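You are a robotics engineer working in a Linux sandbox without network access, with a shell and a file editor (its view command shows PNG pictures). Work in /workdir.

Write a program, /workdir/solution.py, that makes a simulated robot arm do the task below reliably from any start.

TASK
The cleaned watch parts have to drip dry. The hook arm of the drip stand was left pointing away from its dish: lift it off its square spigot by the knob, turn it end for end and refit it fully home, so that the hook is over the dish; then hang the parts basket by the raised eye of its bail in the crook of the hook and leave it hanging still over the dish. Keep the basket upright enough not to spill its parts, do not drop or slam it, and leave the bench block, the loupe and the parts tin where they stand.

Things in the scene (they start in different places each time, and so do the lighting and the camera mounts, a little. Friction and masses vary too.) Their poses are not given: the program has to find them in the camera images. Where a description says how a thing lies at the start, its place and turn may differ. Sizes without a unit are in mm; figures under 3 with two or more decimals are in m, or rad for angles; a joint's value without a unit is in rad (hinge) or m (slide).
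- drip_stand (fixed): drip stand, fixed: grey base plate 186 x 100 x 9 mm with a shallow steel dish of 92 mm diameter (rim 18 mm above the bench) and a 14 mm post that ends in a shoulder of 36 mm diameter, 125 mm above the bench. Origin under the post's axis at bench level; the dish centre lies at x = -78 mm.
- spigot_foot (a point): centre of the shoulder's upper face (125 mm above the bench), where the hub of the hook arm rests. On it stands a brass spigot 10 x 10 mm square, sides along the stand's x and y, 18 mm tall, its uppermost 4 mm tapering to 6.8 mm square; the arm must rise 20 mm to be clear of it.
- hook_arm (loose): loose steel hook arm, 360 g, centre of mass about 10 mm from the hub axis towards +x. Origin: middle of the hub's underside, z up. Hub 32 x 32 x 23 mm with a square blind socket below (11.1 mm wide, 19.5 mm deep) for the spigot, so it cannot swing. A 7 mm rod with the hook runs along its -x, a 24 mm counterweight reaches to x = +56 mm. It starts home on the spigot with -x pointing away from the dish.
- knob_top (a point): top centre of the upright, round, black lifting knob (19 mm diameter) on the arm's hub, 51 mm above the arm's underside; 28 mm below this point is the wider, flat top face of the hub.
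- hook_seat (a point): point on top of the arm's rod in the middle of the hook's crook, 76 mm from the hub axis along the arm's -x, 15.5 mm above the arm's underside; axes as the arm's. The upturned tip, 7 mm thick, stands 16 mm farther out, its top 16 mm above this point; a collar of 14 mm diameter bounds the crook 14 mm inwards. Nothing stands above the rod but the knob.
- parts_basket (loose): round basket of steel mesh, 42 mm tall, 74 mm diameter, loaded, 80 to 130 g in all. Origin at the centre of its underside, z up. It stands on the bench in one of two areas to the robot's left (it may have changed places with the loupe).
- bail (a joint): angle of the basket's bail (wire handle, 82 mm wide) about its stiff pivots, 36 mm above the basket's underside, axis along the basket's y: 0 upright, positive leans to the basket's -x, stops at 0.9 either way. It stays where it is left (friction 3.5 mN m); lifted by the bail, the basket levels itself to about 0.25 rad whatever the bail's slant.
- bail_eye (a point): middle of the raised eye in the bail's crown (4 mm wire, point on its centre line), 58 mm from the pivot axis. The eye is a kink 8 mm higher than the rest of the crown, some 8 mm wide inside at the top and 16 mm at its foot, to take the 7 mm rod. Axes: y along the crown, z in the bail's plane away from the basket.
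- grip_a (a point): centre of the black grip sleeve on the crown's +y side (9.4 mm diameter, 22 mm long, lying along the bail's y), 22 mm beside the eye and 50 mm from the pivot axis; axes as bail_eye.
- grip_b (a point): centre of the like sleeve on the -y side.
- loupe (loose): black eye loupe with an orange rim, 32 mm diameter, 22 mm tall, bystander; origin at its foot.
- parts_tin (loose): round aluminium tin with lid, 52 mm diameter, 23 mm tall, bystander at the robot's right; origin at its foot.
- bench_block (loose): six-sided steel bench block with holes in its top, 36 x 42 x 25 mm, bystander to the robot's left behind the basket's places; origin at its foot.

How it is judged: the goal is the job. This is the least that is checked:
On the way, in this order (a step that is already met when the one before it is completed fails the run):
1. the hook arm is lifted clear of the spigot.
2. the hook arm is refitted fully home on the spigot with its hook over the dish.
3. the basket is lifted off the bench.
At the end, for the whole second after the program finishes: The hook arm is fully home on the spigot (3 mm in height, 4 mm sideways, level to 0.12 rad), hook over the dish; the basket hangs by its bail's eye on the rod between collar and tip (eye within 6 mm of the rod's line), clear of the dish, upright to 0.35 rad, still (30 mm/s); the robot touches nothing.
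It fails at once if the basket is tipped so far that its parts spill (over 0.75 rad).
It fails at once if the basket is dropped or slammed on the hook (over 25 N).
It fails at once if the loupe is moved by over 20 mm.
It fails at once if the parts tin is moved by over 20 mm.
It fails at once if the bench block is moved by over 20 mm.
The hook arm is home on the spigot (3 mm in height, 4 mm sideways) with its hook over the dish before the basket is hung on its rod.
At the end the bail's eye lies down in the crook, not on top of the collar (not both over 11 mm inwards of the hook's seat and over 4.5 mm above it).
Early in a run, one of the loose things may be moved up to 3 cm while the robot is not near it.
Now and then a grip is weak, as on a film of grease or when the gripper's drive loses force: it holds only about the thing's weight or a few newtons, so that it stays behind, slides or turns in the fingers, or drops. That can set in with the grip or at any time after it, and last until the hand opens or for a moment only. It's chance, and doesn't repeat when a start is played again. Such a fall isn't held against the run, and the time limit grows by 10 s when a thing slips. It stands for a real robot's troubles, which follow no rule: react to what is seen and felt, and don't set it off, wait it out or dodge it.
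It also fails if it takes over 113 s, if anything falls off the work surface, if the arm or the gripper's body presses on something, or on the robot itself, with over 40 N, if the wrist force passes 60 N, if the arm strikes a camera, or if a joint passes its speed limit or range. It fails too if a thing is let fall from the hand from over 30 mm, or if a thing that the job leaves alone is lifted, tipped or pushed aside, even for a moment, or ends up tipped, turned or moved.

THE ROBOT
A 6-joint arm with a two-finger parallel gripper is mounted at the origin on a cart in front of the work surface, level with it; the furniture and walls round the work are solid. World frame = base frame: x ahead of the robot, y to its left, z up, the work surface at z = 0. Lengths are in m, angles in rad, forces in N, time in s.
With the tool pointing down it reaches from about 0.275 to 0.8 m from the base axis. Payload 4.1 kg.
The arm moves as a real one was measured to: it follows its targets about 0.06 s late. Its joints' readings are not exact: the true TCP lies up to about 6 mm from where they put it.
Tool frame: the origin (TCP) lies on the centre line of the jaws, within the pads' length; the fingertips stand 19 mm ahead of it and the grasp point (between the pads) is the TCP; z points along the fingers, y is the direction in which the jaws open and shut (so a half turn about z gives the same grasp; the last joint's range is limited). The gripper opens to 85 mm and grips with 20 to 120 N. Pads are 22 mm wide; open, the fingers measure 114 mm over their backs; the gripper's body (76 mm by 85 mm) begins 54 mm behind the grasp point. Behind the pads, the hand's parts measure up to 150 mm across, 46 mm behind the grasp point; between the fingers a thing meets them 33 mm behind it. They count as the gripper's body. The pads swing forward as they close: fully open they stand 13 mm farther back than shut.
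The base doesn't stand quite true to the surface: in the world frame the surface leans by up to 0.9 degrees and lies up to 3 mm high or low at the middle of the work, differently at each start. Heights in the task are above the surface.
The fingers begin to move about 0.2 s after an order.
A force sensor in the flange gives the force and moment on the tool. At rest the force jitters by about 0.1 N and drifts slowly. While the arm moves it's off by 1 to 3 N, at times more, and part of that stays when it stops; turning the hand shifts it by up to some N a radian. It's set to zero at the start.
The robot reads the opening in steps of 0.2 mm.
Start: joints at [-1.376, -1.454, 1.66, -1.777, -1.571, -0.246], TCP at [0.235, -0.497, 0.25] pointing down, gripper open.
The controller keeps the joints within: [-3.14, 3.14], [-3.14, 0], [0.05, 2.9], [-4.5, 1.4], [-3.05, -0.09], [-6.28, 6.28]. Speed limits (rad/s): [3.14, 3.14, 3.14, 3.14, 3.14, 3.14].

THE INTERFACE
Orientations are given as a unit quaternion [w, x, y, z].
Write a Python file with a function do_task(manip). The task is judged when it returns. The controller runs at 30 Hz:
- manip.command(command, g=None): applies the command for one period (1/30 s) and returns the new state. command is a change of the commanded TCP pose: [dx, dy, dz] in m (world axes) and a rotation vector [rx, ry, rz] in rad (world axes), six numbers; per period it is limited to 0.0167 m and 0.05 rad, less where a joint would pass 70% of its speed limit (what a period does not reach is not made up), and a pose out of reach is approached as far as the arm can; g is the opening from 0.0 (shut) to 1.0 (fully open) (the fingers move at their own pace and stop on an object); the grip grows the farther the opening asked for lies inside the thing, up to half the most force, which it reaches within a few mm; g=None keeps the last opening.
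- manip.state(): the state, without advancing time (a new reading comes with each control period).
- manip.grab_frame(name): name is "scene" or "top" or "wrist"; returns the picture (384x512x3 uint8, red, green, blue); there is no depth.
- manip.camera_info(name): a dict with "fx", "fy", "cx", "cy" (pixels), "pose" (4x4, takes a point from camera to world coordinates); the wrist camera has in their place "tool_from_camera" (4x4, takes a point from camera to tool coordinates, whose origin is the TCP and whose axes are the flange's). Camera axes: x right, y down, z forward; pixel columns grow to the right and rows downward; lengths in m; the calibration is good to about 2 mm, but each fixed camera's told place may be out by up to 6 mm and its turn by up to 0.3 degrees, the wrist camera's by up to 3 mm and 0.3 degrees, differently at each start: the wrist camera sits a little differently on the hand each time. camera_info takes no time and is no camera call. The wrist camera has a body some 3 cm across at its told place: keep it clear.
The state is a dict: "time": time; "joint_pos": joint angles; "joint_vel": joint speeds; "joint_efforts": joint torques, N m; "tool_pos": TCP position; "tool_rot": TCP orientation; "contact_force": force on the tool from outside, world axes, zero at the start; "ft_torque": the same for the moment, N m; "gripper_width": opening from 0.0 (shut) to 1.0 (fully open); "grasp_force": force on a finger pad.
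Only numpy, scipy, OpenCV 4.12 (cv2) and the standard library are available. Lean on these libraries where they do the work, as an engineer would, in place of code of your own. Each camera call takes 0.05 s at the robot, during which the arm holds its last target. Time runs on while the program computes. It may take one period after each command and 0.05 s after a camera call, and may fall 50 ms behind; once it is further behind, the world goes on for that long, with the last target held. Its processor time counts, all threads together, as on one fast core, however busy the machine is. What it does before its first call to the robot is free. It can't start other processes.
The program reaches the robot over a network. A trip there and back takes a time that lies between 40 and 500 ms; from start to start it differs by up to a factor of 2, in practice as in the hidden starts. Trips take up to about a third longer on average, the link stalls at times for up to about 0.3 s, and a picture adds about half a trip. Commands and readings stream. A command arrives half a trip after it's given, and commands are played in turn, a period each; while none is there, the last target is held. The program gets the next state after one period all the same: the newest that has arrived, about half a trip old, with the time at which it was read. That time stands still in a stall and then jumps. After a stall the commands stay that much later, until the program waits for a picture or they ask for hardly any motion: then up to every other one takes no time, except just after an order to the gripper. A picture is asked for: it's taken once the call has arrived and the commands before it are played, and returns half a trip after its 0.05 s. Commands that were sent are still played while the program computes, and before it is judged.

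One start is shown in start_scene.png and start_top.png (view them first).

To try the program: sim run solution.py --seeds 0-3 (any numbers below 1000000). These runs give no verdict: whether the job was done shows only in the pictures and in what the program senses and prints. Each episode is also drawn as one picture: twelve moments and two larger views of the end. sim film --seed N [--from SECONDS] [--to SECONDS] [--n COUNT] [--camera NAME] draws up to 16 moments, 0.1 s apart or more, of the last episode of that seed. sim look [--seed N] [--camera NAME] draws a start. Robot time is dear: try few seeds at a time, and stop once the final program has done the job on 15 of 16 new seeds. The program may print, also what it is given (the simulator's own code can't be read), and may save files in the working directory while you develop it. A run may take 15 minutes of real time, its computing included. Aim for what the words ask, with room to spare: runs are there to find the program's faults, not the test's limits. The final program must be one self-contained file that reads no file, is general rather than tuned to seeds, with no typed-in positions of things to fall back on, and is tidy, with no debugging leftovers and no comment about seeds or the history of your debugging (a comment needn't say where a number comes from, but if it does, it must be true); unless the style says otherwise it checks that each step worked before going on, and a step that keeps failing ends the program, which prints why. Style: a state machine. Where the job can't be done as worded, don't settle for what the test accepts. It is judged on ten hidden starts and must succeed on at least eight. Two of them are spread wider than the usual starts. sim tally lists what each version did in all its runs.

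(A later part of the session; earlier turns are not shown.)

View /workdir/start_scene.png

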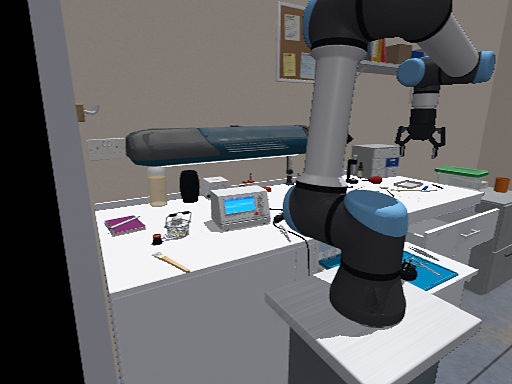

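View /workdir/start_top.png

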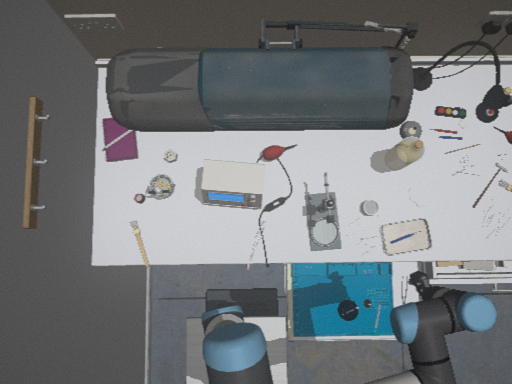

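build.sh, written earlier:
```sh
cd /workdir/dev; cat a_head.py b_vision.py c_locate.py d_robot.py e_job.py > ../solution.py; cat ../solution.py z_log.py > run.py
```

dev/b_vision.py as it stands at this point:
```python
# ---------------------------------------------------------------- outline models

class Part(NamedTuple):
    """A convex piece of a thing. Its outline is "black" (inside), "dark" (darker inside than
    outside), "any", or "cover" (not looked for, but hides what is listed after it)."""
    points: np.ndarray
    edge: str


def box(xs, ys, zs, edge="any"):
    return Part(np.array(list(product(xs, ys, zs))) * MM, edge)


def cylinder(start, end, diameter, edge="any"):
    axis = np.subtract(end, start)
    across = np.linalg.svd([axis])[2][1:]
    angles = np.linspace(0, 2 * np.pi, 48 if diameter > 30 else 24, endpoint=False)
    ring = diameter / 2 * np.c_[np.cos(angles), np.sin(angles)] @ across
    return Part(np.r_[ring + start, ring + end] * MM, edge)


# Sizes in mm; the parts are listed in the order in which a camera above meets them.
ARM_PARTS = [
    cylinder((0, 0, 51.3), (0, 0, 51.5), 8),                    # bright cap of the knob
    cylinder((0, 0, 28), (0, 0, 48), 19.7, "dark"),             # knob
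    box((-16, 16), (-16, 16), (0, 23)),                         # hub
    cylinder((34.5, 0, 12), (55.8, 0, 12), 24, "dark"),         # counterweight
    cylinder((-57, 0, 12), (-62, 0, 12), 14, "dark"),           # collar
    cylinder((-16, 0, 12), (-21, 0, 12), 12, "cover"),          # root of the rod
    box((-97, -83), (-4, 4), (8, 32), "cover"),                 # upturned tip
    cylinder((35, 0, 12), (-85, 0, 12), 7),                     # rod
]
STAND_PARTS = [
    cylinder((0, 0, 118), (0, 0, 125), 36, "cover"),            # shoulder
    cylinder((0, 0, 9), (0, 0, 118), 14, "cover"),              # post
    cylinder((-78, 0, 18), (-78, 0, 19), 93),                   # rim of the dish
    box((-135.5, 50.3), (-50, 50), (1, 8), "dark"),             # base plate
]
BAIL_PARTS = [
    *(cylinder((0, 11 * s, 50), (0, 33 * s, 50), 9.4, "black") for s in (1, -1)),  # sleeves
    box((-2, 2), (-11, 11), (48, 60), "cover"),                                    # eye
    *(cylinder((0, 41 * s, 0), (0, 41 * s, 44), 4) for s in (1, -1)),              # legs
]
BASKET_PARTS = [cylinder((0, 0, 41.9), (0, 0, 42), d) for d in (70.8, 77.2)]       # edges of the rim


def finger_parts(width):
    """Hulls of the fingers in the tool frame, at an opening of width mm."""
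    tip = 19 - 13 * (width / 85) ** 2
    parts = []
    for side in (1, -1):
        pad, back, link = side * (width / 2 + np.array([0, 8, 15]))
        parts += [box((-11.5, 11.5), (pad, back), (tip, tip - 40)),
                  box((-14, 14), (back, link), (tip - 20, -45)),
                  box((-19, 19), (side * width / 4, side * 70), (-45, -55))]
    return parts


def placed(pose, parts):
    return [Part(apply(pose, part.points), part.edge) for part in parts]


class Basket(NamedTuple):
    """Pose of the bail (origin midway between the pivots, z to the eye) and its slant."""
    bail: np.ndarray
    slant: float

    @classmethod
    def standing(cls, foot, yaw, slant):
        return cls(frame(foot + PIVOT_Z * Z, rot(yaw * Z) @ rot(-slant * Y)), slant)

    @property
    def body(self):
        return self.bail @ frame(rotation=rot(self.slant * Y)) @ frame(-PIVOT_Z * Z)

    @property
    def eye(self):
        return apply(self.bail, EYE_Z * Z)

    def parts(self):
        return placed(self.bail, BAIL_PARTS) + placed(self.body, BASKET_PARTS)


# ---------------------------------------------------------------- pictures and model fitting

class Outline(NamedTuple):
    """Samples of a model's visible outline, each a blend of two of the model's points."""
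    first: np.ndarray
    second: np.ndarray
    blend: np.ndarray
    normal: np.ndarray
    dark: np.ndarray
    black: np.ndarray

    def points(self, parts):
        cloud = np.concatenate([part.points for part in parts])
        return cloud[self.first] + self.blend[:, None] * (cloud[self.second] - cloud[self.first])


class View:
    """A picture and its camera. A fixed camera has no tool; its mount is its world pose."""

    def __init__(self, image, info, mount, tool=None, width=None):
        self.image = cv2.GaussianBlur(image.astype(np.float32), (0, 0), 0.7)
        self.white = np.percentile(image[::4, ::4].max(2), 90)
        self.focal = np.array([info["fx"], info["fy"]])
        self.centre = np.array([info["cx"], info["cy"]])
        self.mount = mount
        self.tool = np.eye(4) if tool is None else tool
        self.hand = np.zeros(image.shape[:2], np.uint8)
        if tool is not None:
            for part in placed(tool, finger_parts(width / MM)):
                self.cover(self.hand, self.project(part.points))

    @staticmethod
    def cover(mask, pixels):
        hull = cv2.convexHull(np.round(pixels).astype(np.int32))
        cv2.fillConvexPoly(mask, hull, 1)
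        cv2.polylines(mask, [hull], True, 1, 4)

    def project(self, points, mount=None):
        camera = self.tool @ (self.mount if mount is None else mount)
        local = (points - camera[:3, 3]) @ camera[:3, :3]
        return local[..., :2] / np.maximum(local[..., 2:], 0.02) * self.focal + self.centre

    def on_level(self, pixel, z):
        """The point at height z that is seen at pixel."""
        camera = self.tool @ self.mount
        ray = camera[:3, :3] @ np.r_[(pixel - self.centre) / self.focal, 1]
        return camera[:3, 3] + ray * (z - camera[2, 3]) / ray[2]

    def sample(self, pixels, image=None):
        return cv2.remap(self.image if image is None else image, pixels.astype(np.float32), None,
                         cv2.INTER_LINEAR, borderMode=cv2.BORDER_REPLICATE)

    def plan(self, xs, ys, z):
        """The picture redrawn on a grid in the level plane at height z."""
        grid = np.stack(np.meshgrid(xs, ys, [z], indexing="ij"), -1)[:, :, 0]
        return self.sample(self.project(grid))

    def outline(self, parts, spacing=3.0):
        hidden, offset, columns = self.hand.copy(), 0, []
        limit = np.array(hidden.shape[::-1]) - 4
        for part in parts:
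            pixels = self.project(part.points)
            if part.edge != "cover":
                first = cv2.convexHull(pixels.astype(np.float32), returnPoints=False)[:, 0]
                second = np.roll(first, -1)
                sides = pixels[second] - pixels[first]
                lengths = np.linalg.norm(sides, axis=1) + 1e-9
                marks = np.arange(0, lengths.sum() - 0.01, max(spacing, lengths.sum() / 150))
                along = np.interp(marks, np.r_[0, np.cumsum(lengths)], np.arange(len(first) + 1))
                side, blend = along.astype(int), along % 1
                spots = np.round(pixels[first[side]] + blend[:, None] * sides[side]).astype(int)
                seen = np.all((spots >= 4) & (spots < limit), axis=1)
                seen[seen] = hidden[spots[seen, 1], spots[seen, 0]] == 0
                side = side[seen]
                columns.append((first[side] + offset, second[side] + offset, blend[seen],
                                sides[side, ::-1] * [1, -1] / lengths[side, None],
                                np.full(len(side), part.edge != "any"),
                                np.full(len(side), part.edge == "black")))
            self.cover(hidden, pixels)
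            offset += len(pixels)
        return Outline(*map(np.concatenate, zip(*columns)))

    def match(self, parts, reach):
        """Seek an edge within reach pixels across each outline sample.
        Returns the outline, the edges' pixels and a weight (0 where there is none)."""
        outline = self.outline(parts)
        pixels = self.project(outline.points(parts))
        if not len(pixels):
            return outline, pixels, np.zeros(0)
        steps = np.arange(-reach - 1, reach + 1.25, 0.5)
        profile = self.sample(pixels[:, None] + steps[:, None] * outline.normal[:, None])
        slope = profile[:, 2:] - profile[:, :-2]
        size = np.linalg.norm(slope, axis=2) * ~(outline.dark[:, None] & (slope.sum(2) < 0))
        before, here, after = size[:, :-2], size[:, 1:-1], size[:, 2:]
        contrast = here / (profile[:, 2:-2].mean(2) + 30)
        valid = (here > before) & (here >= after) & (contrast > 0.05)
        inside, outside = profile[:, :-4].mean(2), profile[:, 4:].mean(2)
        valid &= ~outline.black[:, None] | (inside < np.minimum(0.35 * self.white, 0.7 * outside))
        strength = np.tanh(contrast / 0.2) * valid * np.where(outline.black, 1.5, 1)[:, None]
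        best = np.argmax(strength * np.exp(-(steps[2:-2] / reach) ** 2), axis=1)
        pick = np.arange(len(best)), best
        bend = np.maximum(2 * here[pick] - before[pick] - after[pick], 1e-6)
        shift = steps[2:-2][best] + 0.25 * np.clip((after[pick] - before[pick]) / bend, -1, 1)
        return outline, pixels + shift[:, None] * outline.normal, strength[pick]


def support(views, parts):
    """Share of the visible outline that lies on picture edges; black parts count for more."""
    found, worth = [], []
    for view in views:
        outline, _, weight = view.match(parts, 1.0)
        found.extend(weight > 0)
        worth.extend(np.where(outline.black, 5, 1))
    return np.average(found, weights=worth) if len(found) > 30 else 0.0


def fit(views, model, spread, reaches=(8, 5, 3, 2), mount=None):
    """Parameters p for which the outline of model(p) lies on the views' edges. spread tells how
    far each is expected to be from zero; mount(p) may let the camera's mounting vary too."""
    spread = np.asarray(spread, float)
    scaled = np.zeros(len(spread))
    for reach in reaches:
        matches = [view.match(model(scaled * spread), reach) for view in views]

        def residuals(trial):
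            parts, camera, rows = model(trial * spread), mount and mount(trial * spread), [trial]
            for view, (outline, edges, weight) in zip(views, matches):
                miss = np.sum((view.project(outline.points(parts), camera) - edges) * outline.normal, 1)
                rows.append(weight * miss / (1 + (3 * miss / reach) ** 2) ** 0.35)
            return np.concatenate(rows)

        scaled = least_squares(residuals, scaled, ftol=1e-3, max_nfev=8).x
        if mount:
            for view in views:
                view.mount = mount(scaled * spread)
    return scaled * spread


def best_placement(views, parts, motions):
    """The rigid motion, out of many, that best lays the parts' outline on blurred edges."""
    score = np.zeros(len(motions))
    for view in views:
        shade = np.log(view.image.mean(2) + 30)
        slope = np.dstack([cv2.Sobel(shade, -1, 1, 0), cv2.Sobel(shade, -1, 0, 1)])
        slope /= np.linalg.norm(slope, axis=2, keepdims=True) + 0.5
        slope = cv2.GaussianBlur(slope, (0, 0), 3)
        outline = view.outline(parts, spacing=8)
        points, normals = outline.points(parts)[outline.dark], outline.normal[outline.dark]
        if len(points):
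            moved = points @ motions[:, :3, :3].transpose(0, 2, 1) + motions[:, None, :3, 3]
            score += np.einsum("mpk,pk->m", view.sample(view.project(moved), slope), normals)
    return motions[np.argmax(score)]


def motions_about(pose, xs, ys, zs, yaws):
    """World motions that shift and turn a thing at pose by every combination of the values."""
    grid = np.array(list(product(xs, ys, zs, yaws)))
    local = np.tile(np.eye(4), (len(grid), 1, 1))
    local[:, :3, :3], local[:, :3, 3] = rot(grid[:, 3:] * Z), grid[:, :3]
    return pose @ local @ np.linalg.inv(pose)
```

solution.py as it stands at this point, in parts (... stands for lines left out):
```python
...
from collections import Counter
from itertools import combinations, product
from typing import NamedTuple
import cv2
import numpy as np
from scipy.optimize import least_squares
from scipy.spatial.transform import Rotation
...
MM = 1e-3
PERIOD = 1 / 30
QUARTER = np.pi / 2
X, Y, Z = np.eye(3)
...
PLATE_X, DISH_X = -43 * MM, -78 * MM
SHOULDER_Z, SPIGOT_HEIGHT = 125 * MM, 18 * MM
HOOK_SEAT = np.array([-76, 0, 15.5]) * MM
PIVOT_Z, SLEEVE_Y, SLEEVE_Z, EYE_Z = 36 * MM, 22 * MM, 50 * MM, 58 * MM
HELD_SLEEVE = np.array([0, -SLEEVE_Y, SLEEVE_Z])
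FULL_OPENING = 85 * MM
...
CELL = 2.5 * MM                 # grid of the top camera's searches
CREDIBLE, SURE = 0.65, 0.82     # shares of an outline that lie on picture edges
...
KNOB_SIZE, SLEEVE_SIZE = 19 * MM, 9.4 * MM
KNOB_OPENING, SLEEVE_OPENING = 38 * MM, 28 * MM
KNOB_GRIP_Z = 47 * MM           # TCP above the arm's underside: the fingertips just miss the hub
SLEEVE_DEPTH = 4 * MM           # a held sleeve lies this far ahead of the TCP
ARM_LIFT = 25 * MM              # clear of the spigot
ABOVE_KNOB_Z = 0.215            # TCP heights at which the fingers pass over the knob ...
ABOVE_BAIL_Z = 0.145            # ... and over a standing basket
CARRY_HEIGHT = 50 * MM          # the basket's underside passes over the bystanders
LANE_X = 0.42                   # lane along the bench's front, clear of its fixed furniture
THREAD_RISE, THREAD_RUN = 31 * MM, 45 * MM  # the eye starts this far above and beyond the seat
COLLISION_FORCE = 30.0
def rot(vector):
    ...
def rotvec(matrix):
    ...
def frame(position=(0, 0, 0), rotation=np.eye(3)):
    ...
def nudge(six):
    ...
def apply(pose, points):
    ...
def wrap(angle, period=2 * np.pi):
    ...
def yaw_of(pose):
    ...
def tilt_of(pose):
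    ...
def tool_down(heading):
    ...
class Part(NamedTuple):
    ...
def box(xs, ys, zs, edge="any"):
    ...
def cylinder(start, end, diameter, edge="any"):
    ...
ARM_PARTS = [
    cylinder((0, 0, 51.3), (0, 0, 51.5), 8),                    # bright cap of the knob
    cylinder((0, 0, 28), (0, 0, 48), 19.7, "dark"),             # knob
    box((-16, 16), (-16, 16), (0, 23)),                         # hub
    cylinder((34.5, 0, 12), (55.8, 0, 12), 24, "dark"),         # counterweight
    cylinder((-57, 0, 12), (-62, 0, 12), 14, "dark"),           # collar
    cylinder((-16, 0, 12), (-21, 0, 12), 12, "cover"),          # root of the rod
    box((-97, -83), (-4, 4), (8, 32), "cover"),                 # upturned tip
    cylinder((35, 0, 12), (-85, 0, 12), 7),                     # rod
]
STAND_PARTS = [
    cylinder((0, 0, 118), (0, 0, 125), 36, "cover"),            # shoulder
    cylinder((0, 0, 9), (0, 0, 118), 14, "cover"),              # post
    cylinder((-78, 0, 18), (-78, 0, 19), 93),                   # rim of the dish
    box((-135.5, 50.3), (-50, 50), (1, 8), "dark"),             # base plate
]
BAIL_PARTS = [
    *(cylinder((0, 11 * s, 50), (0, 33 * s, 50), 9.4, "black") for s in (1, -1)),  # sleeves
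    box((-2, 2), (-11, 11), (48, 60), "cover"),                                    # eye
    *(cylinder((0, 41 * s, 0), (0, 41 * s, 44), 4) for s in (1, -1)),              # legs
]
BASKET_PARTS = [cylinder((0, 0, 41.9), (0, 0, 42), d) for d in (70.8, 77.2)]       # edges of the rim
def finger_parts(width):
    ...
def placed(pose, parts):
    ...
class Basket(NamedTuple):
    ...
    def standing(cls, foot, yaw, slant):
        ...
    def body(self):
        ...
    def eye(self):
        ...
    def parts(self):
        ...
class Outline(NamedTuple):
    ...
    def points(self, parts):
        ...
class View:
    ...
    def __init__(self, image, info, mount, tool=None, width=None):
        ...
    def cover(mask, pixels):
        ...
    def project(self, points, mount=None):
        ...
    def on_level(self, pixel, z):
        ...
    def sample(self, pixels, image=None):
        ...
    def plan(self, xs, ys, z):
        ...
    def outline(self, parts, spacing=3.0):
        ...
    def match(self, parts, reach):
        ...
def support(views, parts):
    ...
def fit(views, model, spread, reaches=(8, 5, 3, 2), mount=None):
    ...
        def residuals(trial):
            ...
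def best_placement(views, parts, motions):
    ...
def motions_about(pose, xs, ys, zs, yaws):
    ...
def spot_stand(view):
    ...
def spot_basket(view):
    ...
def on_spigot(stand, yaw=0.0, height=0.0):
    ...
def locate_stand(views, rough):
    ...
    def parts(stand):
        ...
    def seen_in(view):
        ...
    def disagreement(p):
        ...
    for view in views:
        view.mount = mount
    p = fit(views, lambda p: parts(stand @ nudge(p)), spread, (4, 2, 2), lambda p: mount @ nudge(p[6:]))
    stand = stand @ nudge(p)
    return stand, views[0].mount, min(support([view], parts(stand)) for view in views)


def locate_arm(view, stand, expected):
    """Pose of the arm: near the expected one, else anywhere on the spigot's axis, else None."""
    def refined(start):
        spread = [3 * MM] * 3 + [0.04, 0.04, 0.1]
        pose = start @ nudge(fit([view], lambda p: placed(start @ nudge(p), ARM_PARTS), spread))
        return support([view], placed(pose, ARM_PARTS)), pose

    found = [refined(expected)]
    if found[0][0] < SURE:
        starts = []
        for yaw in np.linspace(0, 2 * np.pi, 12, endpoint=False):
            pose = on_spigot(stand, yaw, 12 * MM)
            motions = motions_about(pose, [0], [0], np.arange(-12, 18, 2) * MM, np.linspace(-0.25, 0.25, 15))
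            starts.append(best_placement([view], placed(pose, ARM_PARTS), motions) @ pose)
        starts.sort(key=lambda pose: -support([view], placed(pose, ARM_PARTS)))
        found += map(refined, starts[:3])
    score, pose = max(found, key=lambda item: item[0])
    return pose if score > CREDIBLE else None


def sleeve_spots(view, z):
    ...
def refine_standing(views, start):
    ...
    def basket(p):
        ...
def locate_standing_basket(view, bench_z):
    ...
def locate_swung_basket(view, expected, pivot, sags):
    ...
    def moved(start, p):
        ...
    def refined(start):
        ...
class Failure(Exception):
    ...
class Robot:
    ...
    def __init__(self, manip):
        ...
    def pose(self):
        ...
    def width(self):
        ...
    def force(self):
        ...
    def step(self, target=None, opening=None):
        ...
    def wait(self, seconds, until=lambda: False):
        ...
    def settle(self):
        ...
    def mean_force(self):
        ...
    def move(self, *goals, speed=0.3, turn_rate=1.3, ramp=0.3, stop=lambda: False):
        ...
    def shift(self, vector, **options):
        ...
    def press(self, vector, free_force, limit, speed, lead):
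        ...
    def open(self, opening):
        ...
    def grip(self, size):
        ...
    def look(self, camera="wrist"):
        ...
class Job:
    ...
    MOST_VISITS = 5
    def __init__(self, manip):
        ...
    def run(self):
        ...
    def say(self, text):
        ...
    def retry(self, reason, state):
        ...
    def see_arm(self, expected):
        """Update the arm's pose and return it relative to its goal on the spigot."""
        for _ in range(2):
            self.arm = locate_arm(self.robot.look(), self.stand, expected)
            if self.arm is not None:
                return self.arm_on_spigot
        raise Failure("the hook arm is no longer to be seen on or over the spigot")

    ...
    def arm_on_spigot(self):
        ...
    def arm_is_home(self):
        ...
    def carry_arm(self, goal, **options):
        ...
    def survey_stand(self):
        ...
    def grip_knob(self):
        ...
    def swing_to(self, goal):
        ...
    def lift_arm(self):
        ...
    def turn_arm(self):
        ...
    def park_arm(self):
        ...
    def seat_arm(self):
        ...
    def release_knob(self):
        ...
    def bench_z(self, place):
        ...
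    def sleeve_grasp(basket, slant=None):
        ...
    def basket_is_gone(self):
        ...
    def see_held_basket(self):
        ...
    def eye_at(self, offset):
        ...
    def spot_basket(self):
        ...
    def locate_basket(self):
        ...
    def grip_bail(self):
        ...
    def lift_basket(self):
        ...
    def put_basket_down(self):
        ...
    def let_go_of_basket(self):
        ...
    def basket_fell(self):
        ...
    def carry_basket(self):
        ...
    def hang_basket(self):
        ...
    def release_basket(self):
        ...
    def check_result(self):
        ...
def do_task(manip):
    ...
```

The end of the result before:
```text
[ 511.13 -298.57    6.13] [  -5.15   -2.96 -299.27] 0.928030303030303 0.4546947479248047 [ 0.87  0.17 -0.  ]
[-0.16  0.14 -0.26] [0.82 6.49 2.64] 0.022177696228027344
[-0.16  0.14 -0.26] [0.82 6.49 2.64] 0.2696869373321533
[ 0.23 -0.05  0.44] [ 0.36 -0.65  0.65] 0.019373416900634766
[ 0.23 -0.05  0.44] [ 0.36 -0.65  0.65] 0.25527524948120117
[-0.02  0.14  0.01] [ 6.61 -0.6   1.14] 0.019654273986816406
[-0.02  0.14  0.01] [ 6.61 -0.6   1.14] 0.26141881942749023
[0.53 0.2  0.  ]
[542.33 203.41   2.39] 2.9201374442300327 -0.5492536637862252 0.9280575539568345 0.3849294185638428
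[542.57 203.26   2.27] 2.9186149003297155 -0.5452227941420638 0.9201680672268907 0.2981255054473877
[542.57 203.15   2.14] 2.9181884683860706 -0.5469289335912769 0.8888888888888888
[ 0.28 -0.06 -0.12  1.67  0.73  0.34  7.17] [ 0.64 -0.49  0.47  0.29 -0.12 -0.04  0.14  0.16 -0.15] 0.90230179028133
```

```bash
cd /workdir; sed -i 's/cylinder((0, 0, 41.9), (0, 0, 42), d) for d in (70.8, 77.2)\]      /cylinder((0, 0, 42.2), (0, 0, 42.3), d) for d in (71.4, 76.7)]    /' dev/b_vision.py; sh dev/build.sh; time sim run dev/run.py --seeds 0
```

```text
seed 0: ran (79.62 s, 3.24 s of it while the program computed)
  peaks (forces smoothed over 0.04 s; joint_speed as a share of its limit): {'wrist_N': 10.22, 'joint_speed': 0.4}
  printed:
    tag 380797
       0.0 s  survey_stand
                . stand [1, 2, 3] [ 5.553e+02 -3.141e+02  4.000e-01] [   9.2    6.5 -368.6] rough [ 2.6 -3.1] 0.02 cam [ 2.3 -1.2 -0. ] sup 0.94 seat [ 485.  -288.2  141.5]
       7.1 s  grip_knob
                . arm [4] [ 0.3 -0.2 -0.1] yaw -3.139 up [-0.006 -0.005] sup 0.91
      10.2 s  lift_arm
                . arm [5] [ 0.1 -0.1 24.6] yaw -3.138 up [-0.006 -0.005] sup 0.91
      12.0 s  turn_arm
                . arm [6] [-0.1  0.1 24.6] yaw 0.000 up [0. 0.] sup 0.93
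      15.8 s  seat_arm
                . arm [7] [ 0.  -0.  -0.1] yaw 0.000 up [0.    0.002] sup 0.91
      20.4 s  release_knob
                . arm [8] [-0.2  0.3 -0.2] yaw -0.000 up [-0.002 -0.001] sup 0.96
      22.5 s  spot_basket
      22.5 s  locate_basket
                . standing_basket [10] eye [546.7 224.2  92.7] yaw 2.701 up [-0.42  0.19] slant -0.48 z0 5.3 sup 0.91
                . standing [10, 11] eye [547.1 224.4  92.8] yaw 2.702 up [-0.42  0.19] slant -0.48 z0 5.4 sup 0.84
      27.5 s  grip_bail
      31.1 s  lift_basket
                . swung_basket [12] eye [571.1 213.1 148.2] yaw 2.700 up [-0.02 -0.  ] slant -0.02 z0 54.2 sup 0.76
      32.9 s  carry_basket
                . swung_basket [13] eye [ 443.1 -271.8  171.9] yaw 2.774 up [-0.02 -0.  ] slant 0.00 z0 77.9 sup 0.70
      37.6 s  hang_basket
                . swung_basket [14] eye [ 485.8 -287.4  152.2] yaw 2.765 up [0.02 0.03] slant -0.01 z0 58.3 sup 0.67
                . swung_basket [15] eye [ 485.  -288.1  172.1] yaw 2.773 up [0.02 0.03] slant -0.03 z0 78.1 sup 0.67
      45.4 s    the eye did not meet the rod
      45.4 s  hang_basket
                . swung_basket [16] eye [ 485.  -287.9  154.8] yaw 2.772 up [0.02 0.03] slant -0.02 z0 60.9 sup 0.66
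                . swung_basket [17] eye [ 484.9 -288.2  172.3] yaw 2.772 up [0.02 0.03] slant -0.04 z0 78.4 sup 0.67
      53.5 s    the eye did not meet the rod
      53.5 s  hang_basket
                . swung_basket [18] eye [ 485.1 -287.9  154.7] yaw 2.773 up [0.02 0.03] slant -0.02 z0 60.8 sup 0.66
                . swung_basket [19] eye [ 484.9 -288.1  172.4] yaw 2.772 up [0.02 0.03] slant -0.04 z0 78.5 sup 0.67
      61.6 s    the eye did not meet the rod
      61.6 s  hang_basket
                . swung_basket [20] eye [ 485.  -287.9  154.7] yaw 2.773 up [0.02 0.03] slant -0.02 z0 60.8 sup 0.67
                . swung_basket [21] eye [ 484.9 -288.2  172.4] yaw 2.771 up [0.02 0.03] slant -0.04 z0 78.5 sup 0.66
      69.7 s    the eye did not meet the rod
      69.7 s  hang_basket
                . swung_basket [22] eye [ 485.  -287.9  154.8] yaw 2.773 up [0.02 0.03] slant -0.02 z0 60.9 sup 0.66
                . swung_basket [23] eye [ 484.9 -288.1  172.3] yaw 2.772 up [0.02 0.03] slant -0.04 z0 78.4 sup 0.67
      77.9 s    the eye did not meet the rod
      77.9 s  giving up in hang_basket: no success in 5 tries
seed 0 drawn, picture: /workdir/pics/film_5_0.png
1 run

real	1m24.677s
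user	0m0.025s
sys	0m0.009s
```

```bash
cd /workdir/dev; cat > lg.py <<'E'
import sys
exec(open('/workdir/solution.py').read()); exec(open('/workdir/dev/dbg.py').read())
def load(tag): return pickle.load(open('/workdir/dev/logs/%s.pkl'%tag,'rb'))
un=lambda x: Basket(*x[1:]) if isinstance(x,tuple) and isinstance(x[0],str) else x
def show(L,ids,n=2,z=2):
    ims=[]
    for i in ids:
        v=View(*L['views'][i]); parts=None
        for name,vi,a,r in L['fits']:
            if vi[-1]==i and r is not None:
                r=un(r)
                parts=r.parts() if isinstance(r,Basket) else placed(r,ARM_PARTS) if name=='locate_arm' else None
        ims.append(draw(v,parts,z=z))
    return ims
def trace(L,t0,t1,k=1):
    for s,t in L['states'][::k]:
        if t0<=s['time']<=t1: print('%.2f'%s['time'],s['tool_pos']*1e3,'%.2f'%(t[2,3]*1e3),s['contact_force'],s['ft_torque'],'w %.1f g %.1f'%(s['gripper_width']*85,s['grasp_force']))
if __name__=='__main__':
    L=load(sys.argv[1])
    if sys.argv[2]=='v': sheet(show(L,[int(x) for x in sys.argv[3:]]),2,'/workdir/dev/m.png')
    else: trace(L,float(sys.argv[3]),float(sys.argv[4]),int(sys.argv[5]))
E
python3 lg.py 380797 v 5 6 11 12 13 16; python3 lg.py 380797 t 8.8 11 3; echo; python3 lg.py 380797 t 16 20.4 3; echo;  python3 lg.py 380797 t 41 44.5 3
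```

View /workdir/dev/m.png

```text
8.83 [ 556.02 -315.82  172.32] 172.40 [-6.89 -9.82 -0.32] [-0.34  0.22  0.13] w 38.0 g 0.0
8.94 [ 556.09 -315.86  172.35] 172.40 [-6.74 -9.92  0.11] [-0.34  0.22  0.11] w 38.0 g 0.0
9.03 [ 556.11 -315.88  172.42] 172.40 [-6.79 -9.93  0.22] [-0.35  0.23  0.12] w 33.3 g 0.0
9.14 [ 556.12 -315.9   172.43] 172.40 [-6.81 -9.01 10.44] [-0.03  0.41  0.11] w 17.5 g 36.6
9.24 [ 556.18 -315.92  172.61] 172.40 [-7.02 -9.7   1.99] [-0.3   0.23  0.13] w 16.9 g 58.7
9.33 [ 556.17 -315.93  172.61] 172.40 [-6.92 -9.62  1.97] [-0.3   0.22  0.14] w 16.9 g 58.7
9.44 [ 556.18 -315.92  172.6 ] 172.40 [-7.02 -9.68  2.24] [-0.31  0.22  0.12] w 16.9 g 58.7
9.55 [ 556.18 -315.91  172.61] 172.40 [-6.91 -9.67  2.06] [-0.31  0.21  0.13] w 16.9 g 58.7
9.65 [ 556.15 -315.94  172.61] 172.40 [-6.97 -9.88  2.11] [-0.34  0.21  0.13] w 16.9 g 58.7
10.23 [ 556.16 -315.9   172.57] 172.50 [-6.9  -9.78  2.01] [-0.34  0.21  0.12] w 16.9 g 58.7
10.30 [ 556.17 -315.91  172.62] 173.69 [-6.91 -9.82  2.12] [-0.31  0.2   0.11] w 16.9 g 58.7
10.44 [ 556.18 -315.92  172.61] 176.29 [-6.94 -9.63  2.17] [-0.32  0.21  0.11] w 16.9 g 58.7
10.53 [ 556.17 -315.91  172.63] 179.21 [ -6.63 -10.01   1.07] [-0.38  0.13  0.11] w 16.9 g 58.6
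10.62 [ 556.   -315.79  172.86] 182.12 [-6.78 -9.91 -3.61] [-0.36  0.22  0.12] w 16.9 g 58.6
10.74 [ 555.97 -315.78  175.19] 185.04 [ -6.64 -10.16  -3.48] [-0.35  0.2   0.11] w 16.9 g 58.6
10.84 [ 556.02 -315.82  178.17] 187.96 [ -6.86 -10.01  -3.86] [-0.37  0.2   0.11] w 16.9 g 58.6
10.95 [ 556.05 -315.87  181.33] 190.88 [ -6.46 -10.    -4.08] [-0.36  0.19  0.13] w 16.9 g 58.6

16.02 [ 555.85 -316.37  197.35] 196.23 [ 4.07 -2.77 -3.85] [-0.12 -0.12  0.01] w 16.9 g 58.6
16.12 [ 555.87 -316.35  197.35] 194.85 [ 4.1  -2.81 -3.95] [-0.11 -0.09 -0.01] w 16.9 g 58.6
16.23 [ 555.84 -316.35  197.33] 194.82 [ 4.13 -2.68 -3.89] [-0.12 -0.09  0.  ] w 16.9 g 58.6
16.33 [ 555.87 -316.38  196.51] 194.49 [ 3.94 -2.82 -3.45] [-0.09 -0.09  0.01] w 16.9 g 58.6
16.40 [ 555.85 -316.36  195.47] 193.01 [ 3.58 -3.06 -3.57] [-0.12 -0.08 -0.  ] w 16.9 g 58.6
16.54 [ 555.82 -316.31  194.37] 191.96 [ 4.31 -2.74 -3.64] [-0.11 -0.13  0.01] w 16.9 g 58.6
16.62 [ 555.82 -316.34  194.4 ] 191.87 [ 4.39 -2.61 -3.59] [-0.12 -0.12 -0.  ] w 16.9 g 58.6
16.70 [ 555.9  -316.31  194.08] 191.78 [ 4.15 -2.51 -3.35] [-0.11 -0.12  0.01] w 16.9 g 58.6
16.84 [ 555.83 -316.31  192.34] 190.64 [ 4.63 -2.65 -3.38] [-0.11 -0.12  0.  ] w 16.9 g 58.6
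16.95 [ 555.76 -316.3   191.42] 189.14 [ 4.44 -3.04 -3.6 ] [-0.11 -0.1  -0.  ] w 16.9 g 58.6
17.02 [ 555.8  -316.31  191.45] 188.92 [ 4.47 -2.89 -3.4 ] [-0.13 -0.11  0.01] w 16.9 g 58.6
17.15 [ 555.85 -316.31  190.66] 188.77 [ 4.   -2.88 -3.09] [-0.12 -0.09  0.01] w 16.9 g 58.6
17.25 [ 555.8  -316.27  189.1 ] 187.27 [ 3.83 -2.84 -3.46] [-0.12 -0.11 -0.01] w 16.9 g 58.6
17.34 [ 555.78 -316.24  188.44] 185.99 [ 4.3  -2.9  -3.56] [-0.12 -0.09  0.  ] w 16.9 g 58.6
17.37 [ 555.78 -316.25  188.45] 185.94 [ 4.17 -2.95 -3.57] [-0.13 -0.11 -0.  ] w 16.9 g 58.6
17.55 [ 555.82 -316.27  187.28] 185.94 [ 4.21 -2.73 -3.98] [-0.11 -0.1  -0.  ] w 16.9 g 58.6
17.62 [ 555.8  -316.23  186.14] 184.44 [ 4.04 -2.62 -4.17] [-0.11 -0.07  0.  ] w 16.9 g 58.6
17.73 [ 555.77 -316.21  185.49] 182.99 [ 3.93 -2.67 -3.88] [-0.1  -0.11  0.01] w 16.9 g 58.6
17.84 [ 555.79 -316.25  185.53] 182.99 [ 3.88 -2.53 -3.59] [-0.1  -0.08 -0.  ] w 16.9 g 58.6
17.95 [ 555.83 -316.25  185.1 ] 182.93 [ 3.98 -2.34 -2.98] [-0.12 -0.11  0.  ] w 16.9 g 58.6
18.03 [ 555.79 -316.23  183.79] 181.83 [ 4.22 -2.77 -3.05] [-0.11 -0.11  0.  ] w 16.9 g 58.6
18.11 [ 555.77 -316.17  182.74] 180.35 [ 4.22 -2.6  -3.68] [-0.11 -0.11  0.01] w 16.9 g 58.6
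18.20 [ 555.76 -316.2   182.55] 180.02 [ 4.27 -2.68 -3.46] [-0.09 -0.11 -0.01] w 16.9 g 58.6
18.27 [ 555.78 -316.23  182.48] 180.02 [ 4.21 -2.68 -3.11] [-0.11 -0.1  -0.01] w 16.9 g 58.6
18.38 [ 555.75 -316.2   181.72] 179.27 [ 4.13 -2.71 -3.24] [-0.11 -0.1  -0.01] w 16.9 g 58.6
18.52 [ 555.77 -316.18  180.14] 178.22 [ 4.21 -2.96 -3.27] [-0.1  -0.12  0.01] w 16.9 g 58.6
18.60 [ 555.73 -316.16  179.64] 177.28 [ 4.01 -2.74 -3.11] [-0.12 -0.1   0.  ] w 16.9 g 58.6
18.73 [ 555.77 -316.19  179.51] 177.10 [ 4.25 -2.52 -2.88] [-0.12 -0.1  -0.  ] w 16.9 g 58.6
18.82 [ 555.75 -316.17  178.78] 176.58 [ 4.2  -2.45 -3.11] [-0.1  -0.08 -0.  ] w 16.9 g 58.6
18.95 [ 555.75 -316.12  177.19] 175.42 [ 4.54 -2.78 -3.81] [-0.13 -0.12  0.01] w 16.9 g 58.6
19.05 [ 555.75 -316.12  176.71] 174.25 [ 4.62 -3.1  -3.35] [-0.13 -0.11  0.01] w 16.9 g 58.6
19.11 [ 555.75 -316.12  176.52] 174.02 [ 4.47 -3.1  -3.06] [-0.12 -0.12  0.01] w 16.9 g 58.6
19.18 [ 555.75 -316.15  176.06] 173.81 [ 4.03 -2.91 -3.25] [-0.14 -0.1   0.02] w 16.9 g 58.6
19.35 [ 555.73 -316.1   174.2 ] 172.56 [ 3.99 -2.95 -4.14] [-0.13 -0.1   0.01] w 16.9 g 58.6
19.44 [ 555.71 -316.09  173.63] 171.66 [ 4.02 -2.7  -3.67] [-0.12 -0.1  -0.  ] w 16.9 g 58.6
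19.51 [ 555.73 -316.12  173.57] 171.66 [ 4.16 -2.94 -3.37] [-0.12 -0.1  -0.01] w 16.9 g 58.6
19.64 [ 555.8  -316.13  172.61] 171.66 [ 3.27 -0.72  3.26] [0.28 0.18 0.  ] w 16.9 g 59.3
19.74 [ 555.91 -316.18  172.51] 172.61 [ 2.23 -0.47  7.75] [0.48 0.44 0.01] w 16.9 g 59.8
19.85 [ 556.01 -316.28  172.45] 172.61 [ 1.76 -0.43  9.8 ] [ 0.52  0.62 -0.  ] w 16.9 g 60.0

41.00 [ 491.85 -267.93  150.5 ] 150.25 [ 3.91 -2.29 -1.22] [-0.05 -0.15  0.  ] w 7.0 g 58.5
41.14 [ 491.86 -267.94  150.47] 149.25 [ 3.9  -2.38 -1.07] [-0.06 -0.15  0.  ] w 7.0 g 58.5
41.23 [ 491.86 -267.92  150.48] 148.96 [ 4.03 -2.36 -1.01] [-0.05 -0.15  0.  ] w 7.0 g 58.5
41.31 [ 491.87 -267.94  150.48] 148.96 [ 4.1  -2.28 -0.97] [-0.05 -0.13 -0.  ] w 7.0 g 58.5
41.41 [ 491.88 -267.94  149.74] 148.57 [ 4.14 -2.29 -1.07] [-0.05 -0.15 -0.  ] w 7.0 g 58.5
41.54 [ 491.83 -267.91  148.81] 147.57 [ 4.07 -2.34 -1.02] [-0.05 -0.14  0.  ] w 7.0 g 58.5
41.64 [ 491.85 -267.92  148.82] 147.31 [ 3.96 -2.33 -1.06] [-0.05 -0.15  0.02] w 7.0 g 58.5
41.67 [ 491.86 -267.94  148.86] 147.31 [ 4.01 -2.41 -1.21] [-0.06 -0.13  0.01] w 7.0 g 58.5
41.77 [ 491.87 -267.94  148.37] 147.14 [ 3.93 -2.46 -1.16] [-0.06 -0.14  0.01] w 7.0 g 58.5
41.86 [ 491.87 -267.93  147.57] 146.22 [ 3.79 -2.73 -1.11] [-0.04 -0.15  0.01] w 7.0 g 58.5
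41.96 [ 491.83 -267.91  147.16] 145.66 [ 4.29 -2.75 -0.94] [-0.07 -0.13  0.01] w 7.0 g 58.5
42.12 [ 491.85 -267.93  147.18] 145.66 [ 4.32 -2.61 -1.29] [-0.07 -0.16 -0.01] w 7.0 g 58.5
42.24 [ 491.88 -267.92  146.77] 145.63 [ 4.61 -2.59 -1.04] [-0.08 -0.16 -0.  ] w 7.0 g 58.5
42.33 [ 491.84 -267.9   146.02] 144.73 [ 4.32 -2.96 -0.95] [-0.06 -0.14 -0.01] w 7.0 g 58.5
42.42 [ 491.83 -267.92  145.53] 144.11 [ 3.98 -2.82 -1.34] [-0.06 -0.15 -0.  ] w 7.0 g 58.5
42.51 [ 491.85 -267.93  145.54] 144.03 [ 4.27 -2.89 -1.07] [-0.07 -0.15  0.02] w 7.0 g 58.5
42.63 [ 491.88 -267.94  144.97] 143.70 [ 4.24 -2.92 -1.05] [-0.05 -0.16  0.01] w 7.0 g 58.5
42.73 [ 491.84 -267.93  144.24] 142.96 [ 4.27 -2.64 -1.28] [-0.08 -0.14  0.02] w 7.0 g 58.5
42.82 [ 491.84 -267.89  143.94] 142.55 [ 4.64 -2.38 -1.41] [-0.07 -0.14  0.01] w 7.0 g 58.5
42.90 [ 491.86 -267.91  143.86] 142.39 [ 4.36 -2.33 -1.01] [-0.08 -0.15  0.02] w 7.0 g 58.5
43.03 [ 491.85 -267.92  143.02] 141.89 [ 4.16 -2.45 -0.82] [-0.06 -0.16  0.02] w 7.0 g 58.5
43.09 [ 491.86 -267.9   142.68] 141.27 [ 4.2  -2.81 -0.92] [-0.08 -0.15 -0.01] w 7.0 g 58.5
43.24 [ 491.86 -267.92  142.29] 140.98 [ 4.11 -2.63 -1.07] [-0.06 -0.17  0.02] w 7.0 g 58.5
43.33 [ 491.88 -267.92  142.15] 140.74 [ 4.32 -2.52 -0.51] [-0.06 -0.16  0.01] w 7.0 g 58.5
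43.44 [ 491.84 -267.9   141.25] 140.13 [ 4.08 -2.68 -1.44] [-0.04 -0.14  0.01] w 7.0 g 58.5
43.52 [ 491.84 -267.92  141.03] 139.59 [ 4.06 -2.55 -1.13] [-0.06 -0.15  0.01] w 7.0 g 58.5
43.56 [ 491.85 -267.93  140.95] 139.59 [ 4.18 -2.39 -0.95] [-0.05 -0.14  0.02] w 7.0 g 58.5
43.73 [ 491.85 -267.91  140.35] 139.59 [ 3.93 -2.47 -1.09] [-0.06 -0.14  0.01] w 7.0 g 58.5
43.78 [ 491.88 -267.94  140.08] 139.59 [ 3.84 -2.54 -0.61] [-0.06 -0.16 -0.01] w 7.0 g 58.5
43.88 [ 491.88 -267.95  139.58] 139.80 [ 4.06 -2.79 -0.12] [-0.08 -0.09 -0.  ] w 7.0 g 58.5
44.03 [ 491.88 -267.97  139.57] 142.16 [ 3.84 -2.89 -0.02] [-0.08 -0.1  -0.01] w 7.0 g 58.5
44.10 [ 491.88 -267.95  139.57] 147.35 [ 4.   -2.66 -0.01] [-0.07 -0.09 -0.01] w 7.0 g 58.5
44.18 [ 491.9  -267.95  139.57] 153.17 [ 3.93 -2.65 -0.12] [-0.05 -0.09 -0.01] w 7.0 g 58.5
44.28 [ 491.85 -267.92  139.84] 159.00 [ 4.4  -2.44 -1.32] [-0.07 -0.16  0.01] w 7.0 g 58.5
44.40 [ 491.8  -267.86  142.83] 164.82 [ 3.83 -2.61 -2.05] [-0.06 -0.14  0.01] w 7.0 g 58.5
44.48 [ 491.82 -267.96  147.29] 170.01 [ 4.38 -2.21 -1.82] [-0.05 -0.15  0.01] w 7.0 g 58.5
```

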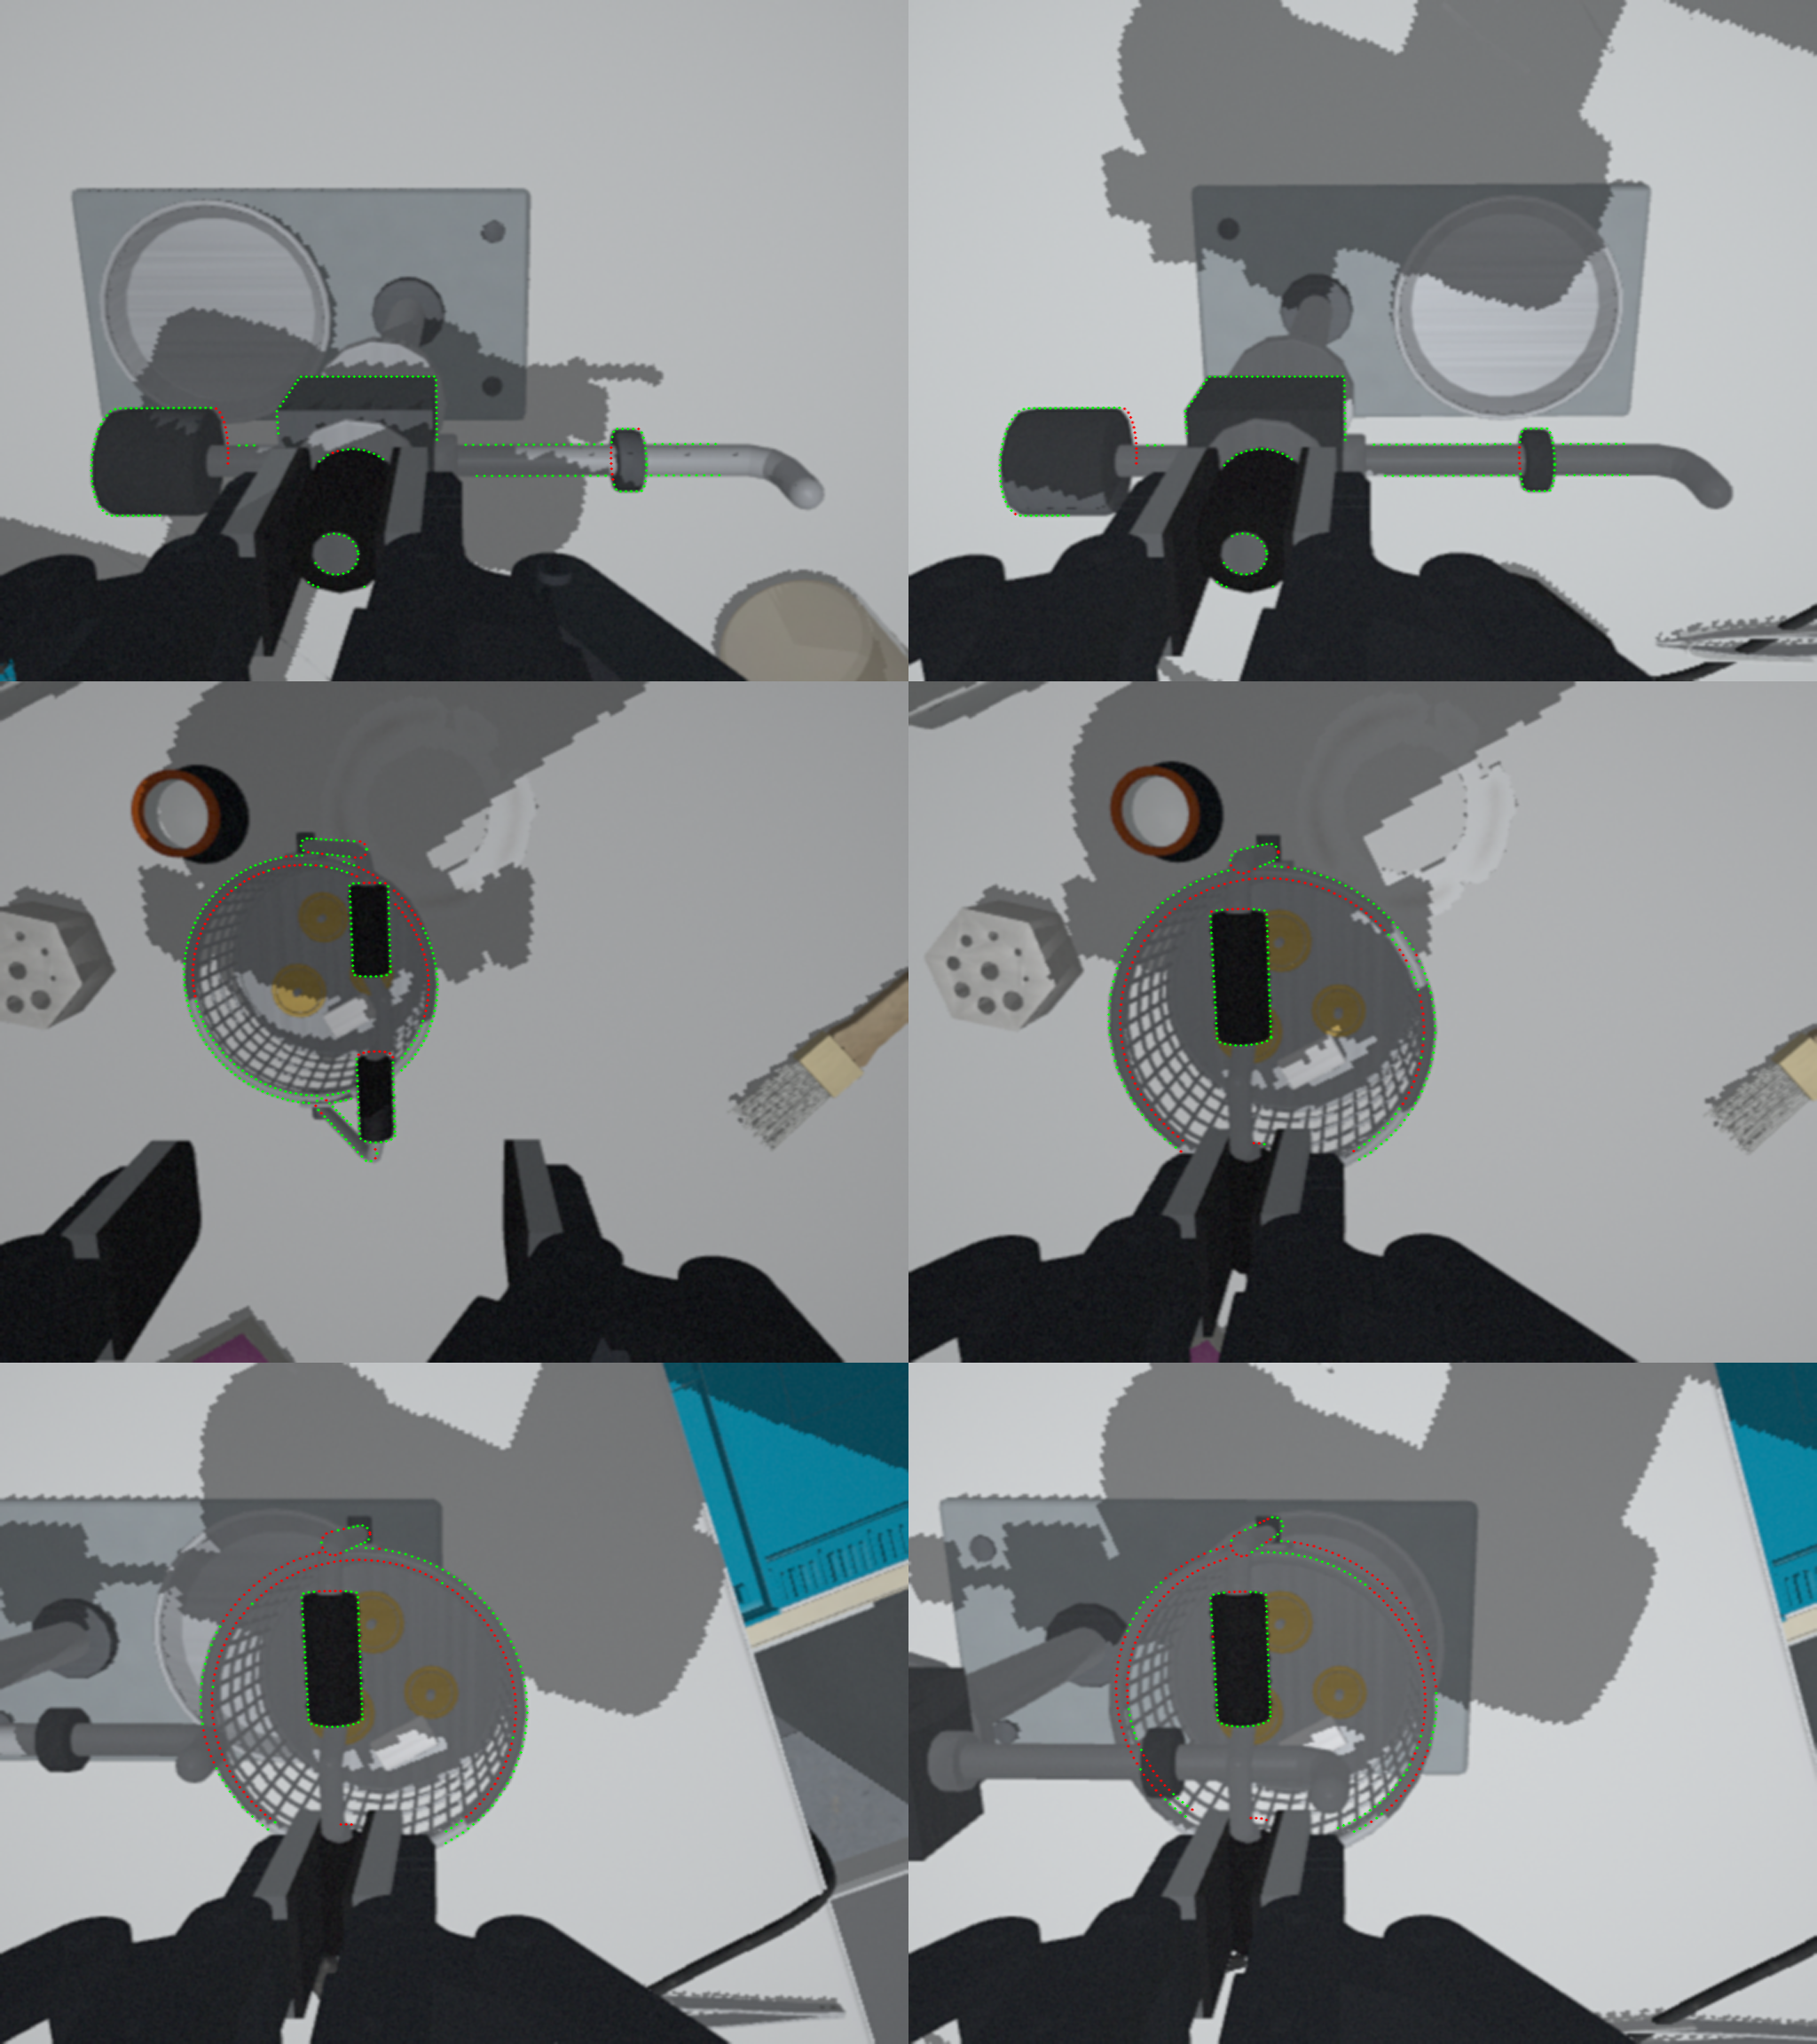

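```bash
cd /workdir/dev; cat > t4.py <<'E'
from lg import *
L=load(380797); V=[View(*L['views'][i]) for i in (10,11,12,13)]
b=[un(r) for n,vi,a,r in L['fits'] if n=='refine_standing'][0]
b2=[un(r) for n,vi,a,r in L['fits'] if vi==[12]][0]
ims=[]
for v,k in ((V[0],b),(V[1],b),(V[2],b2)):
  for s in (1,-1):
    P=placed(k.bail,[cylinder((0,42*s,0),(0,45*s,0),6.4,'dark')])
    c=(v.project(P[0].points).mean(0)*10).astype(int); ims.append(draw(v,P,z=10)[c[1]-200:c[1]+200,c[0]-200:c[0]+200])
sheet(ims,3)
E
python3 t4.py
```

View /workdir/dev/m.png

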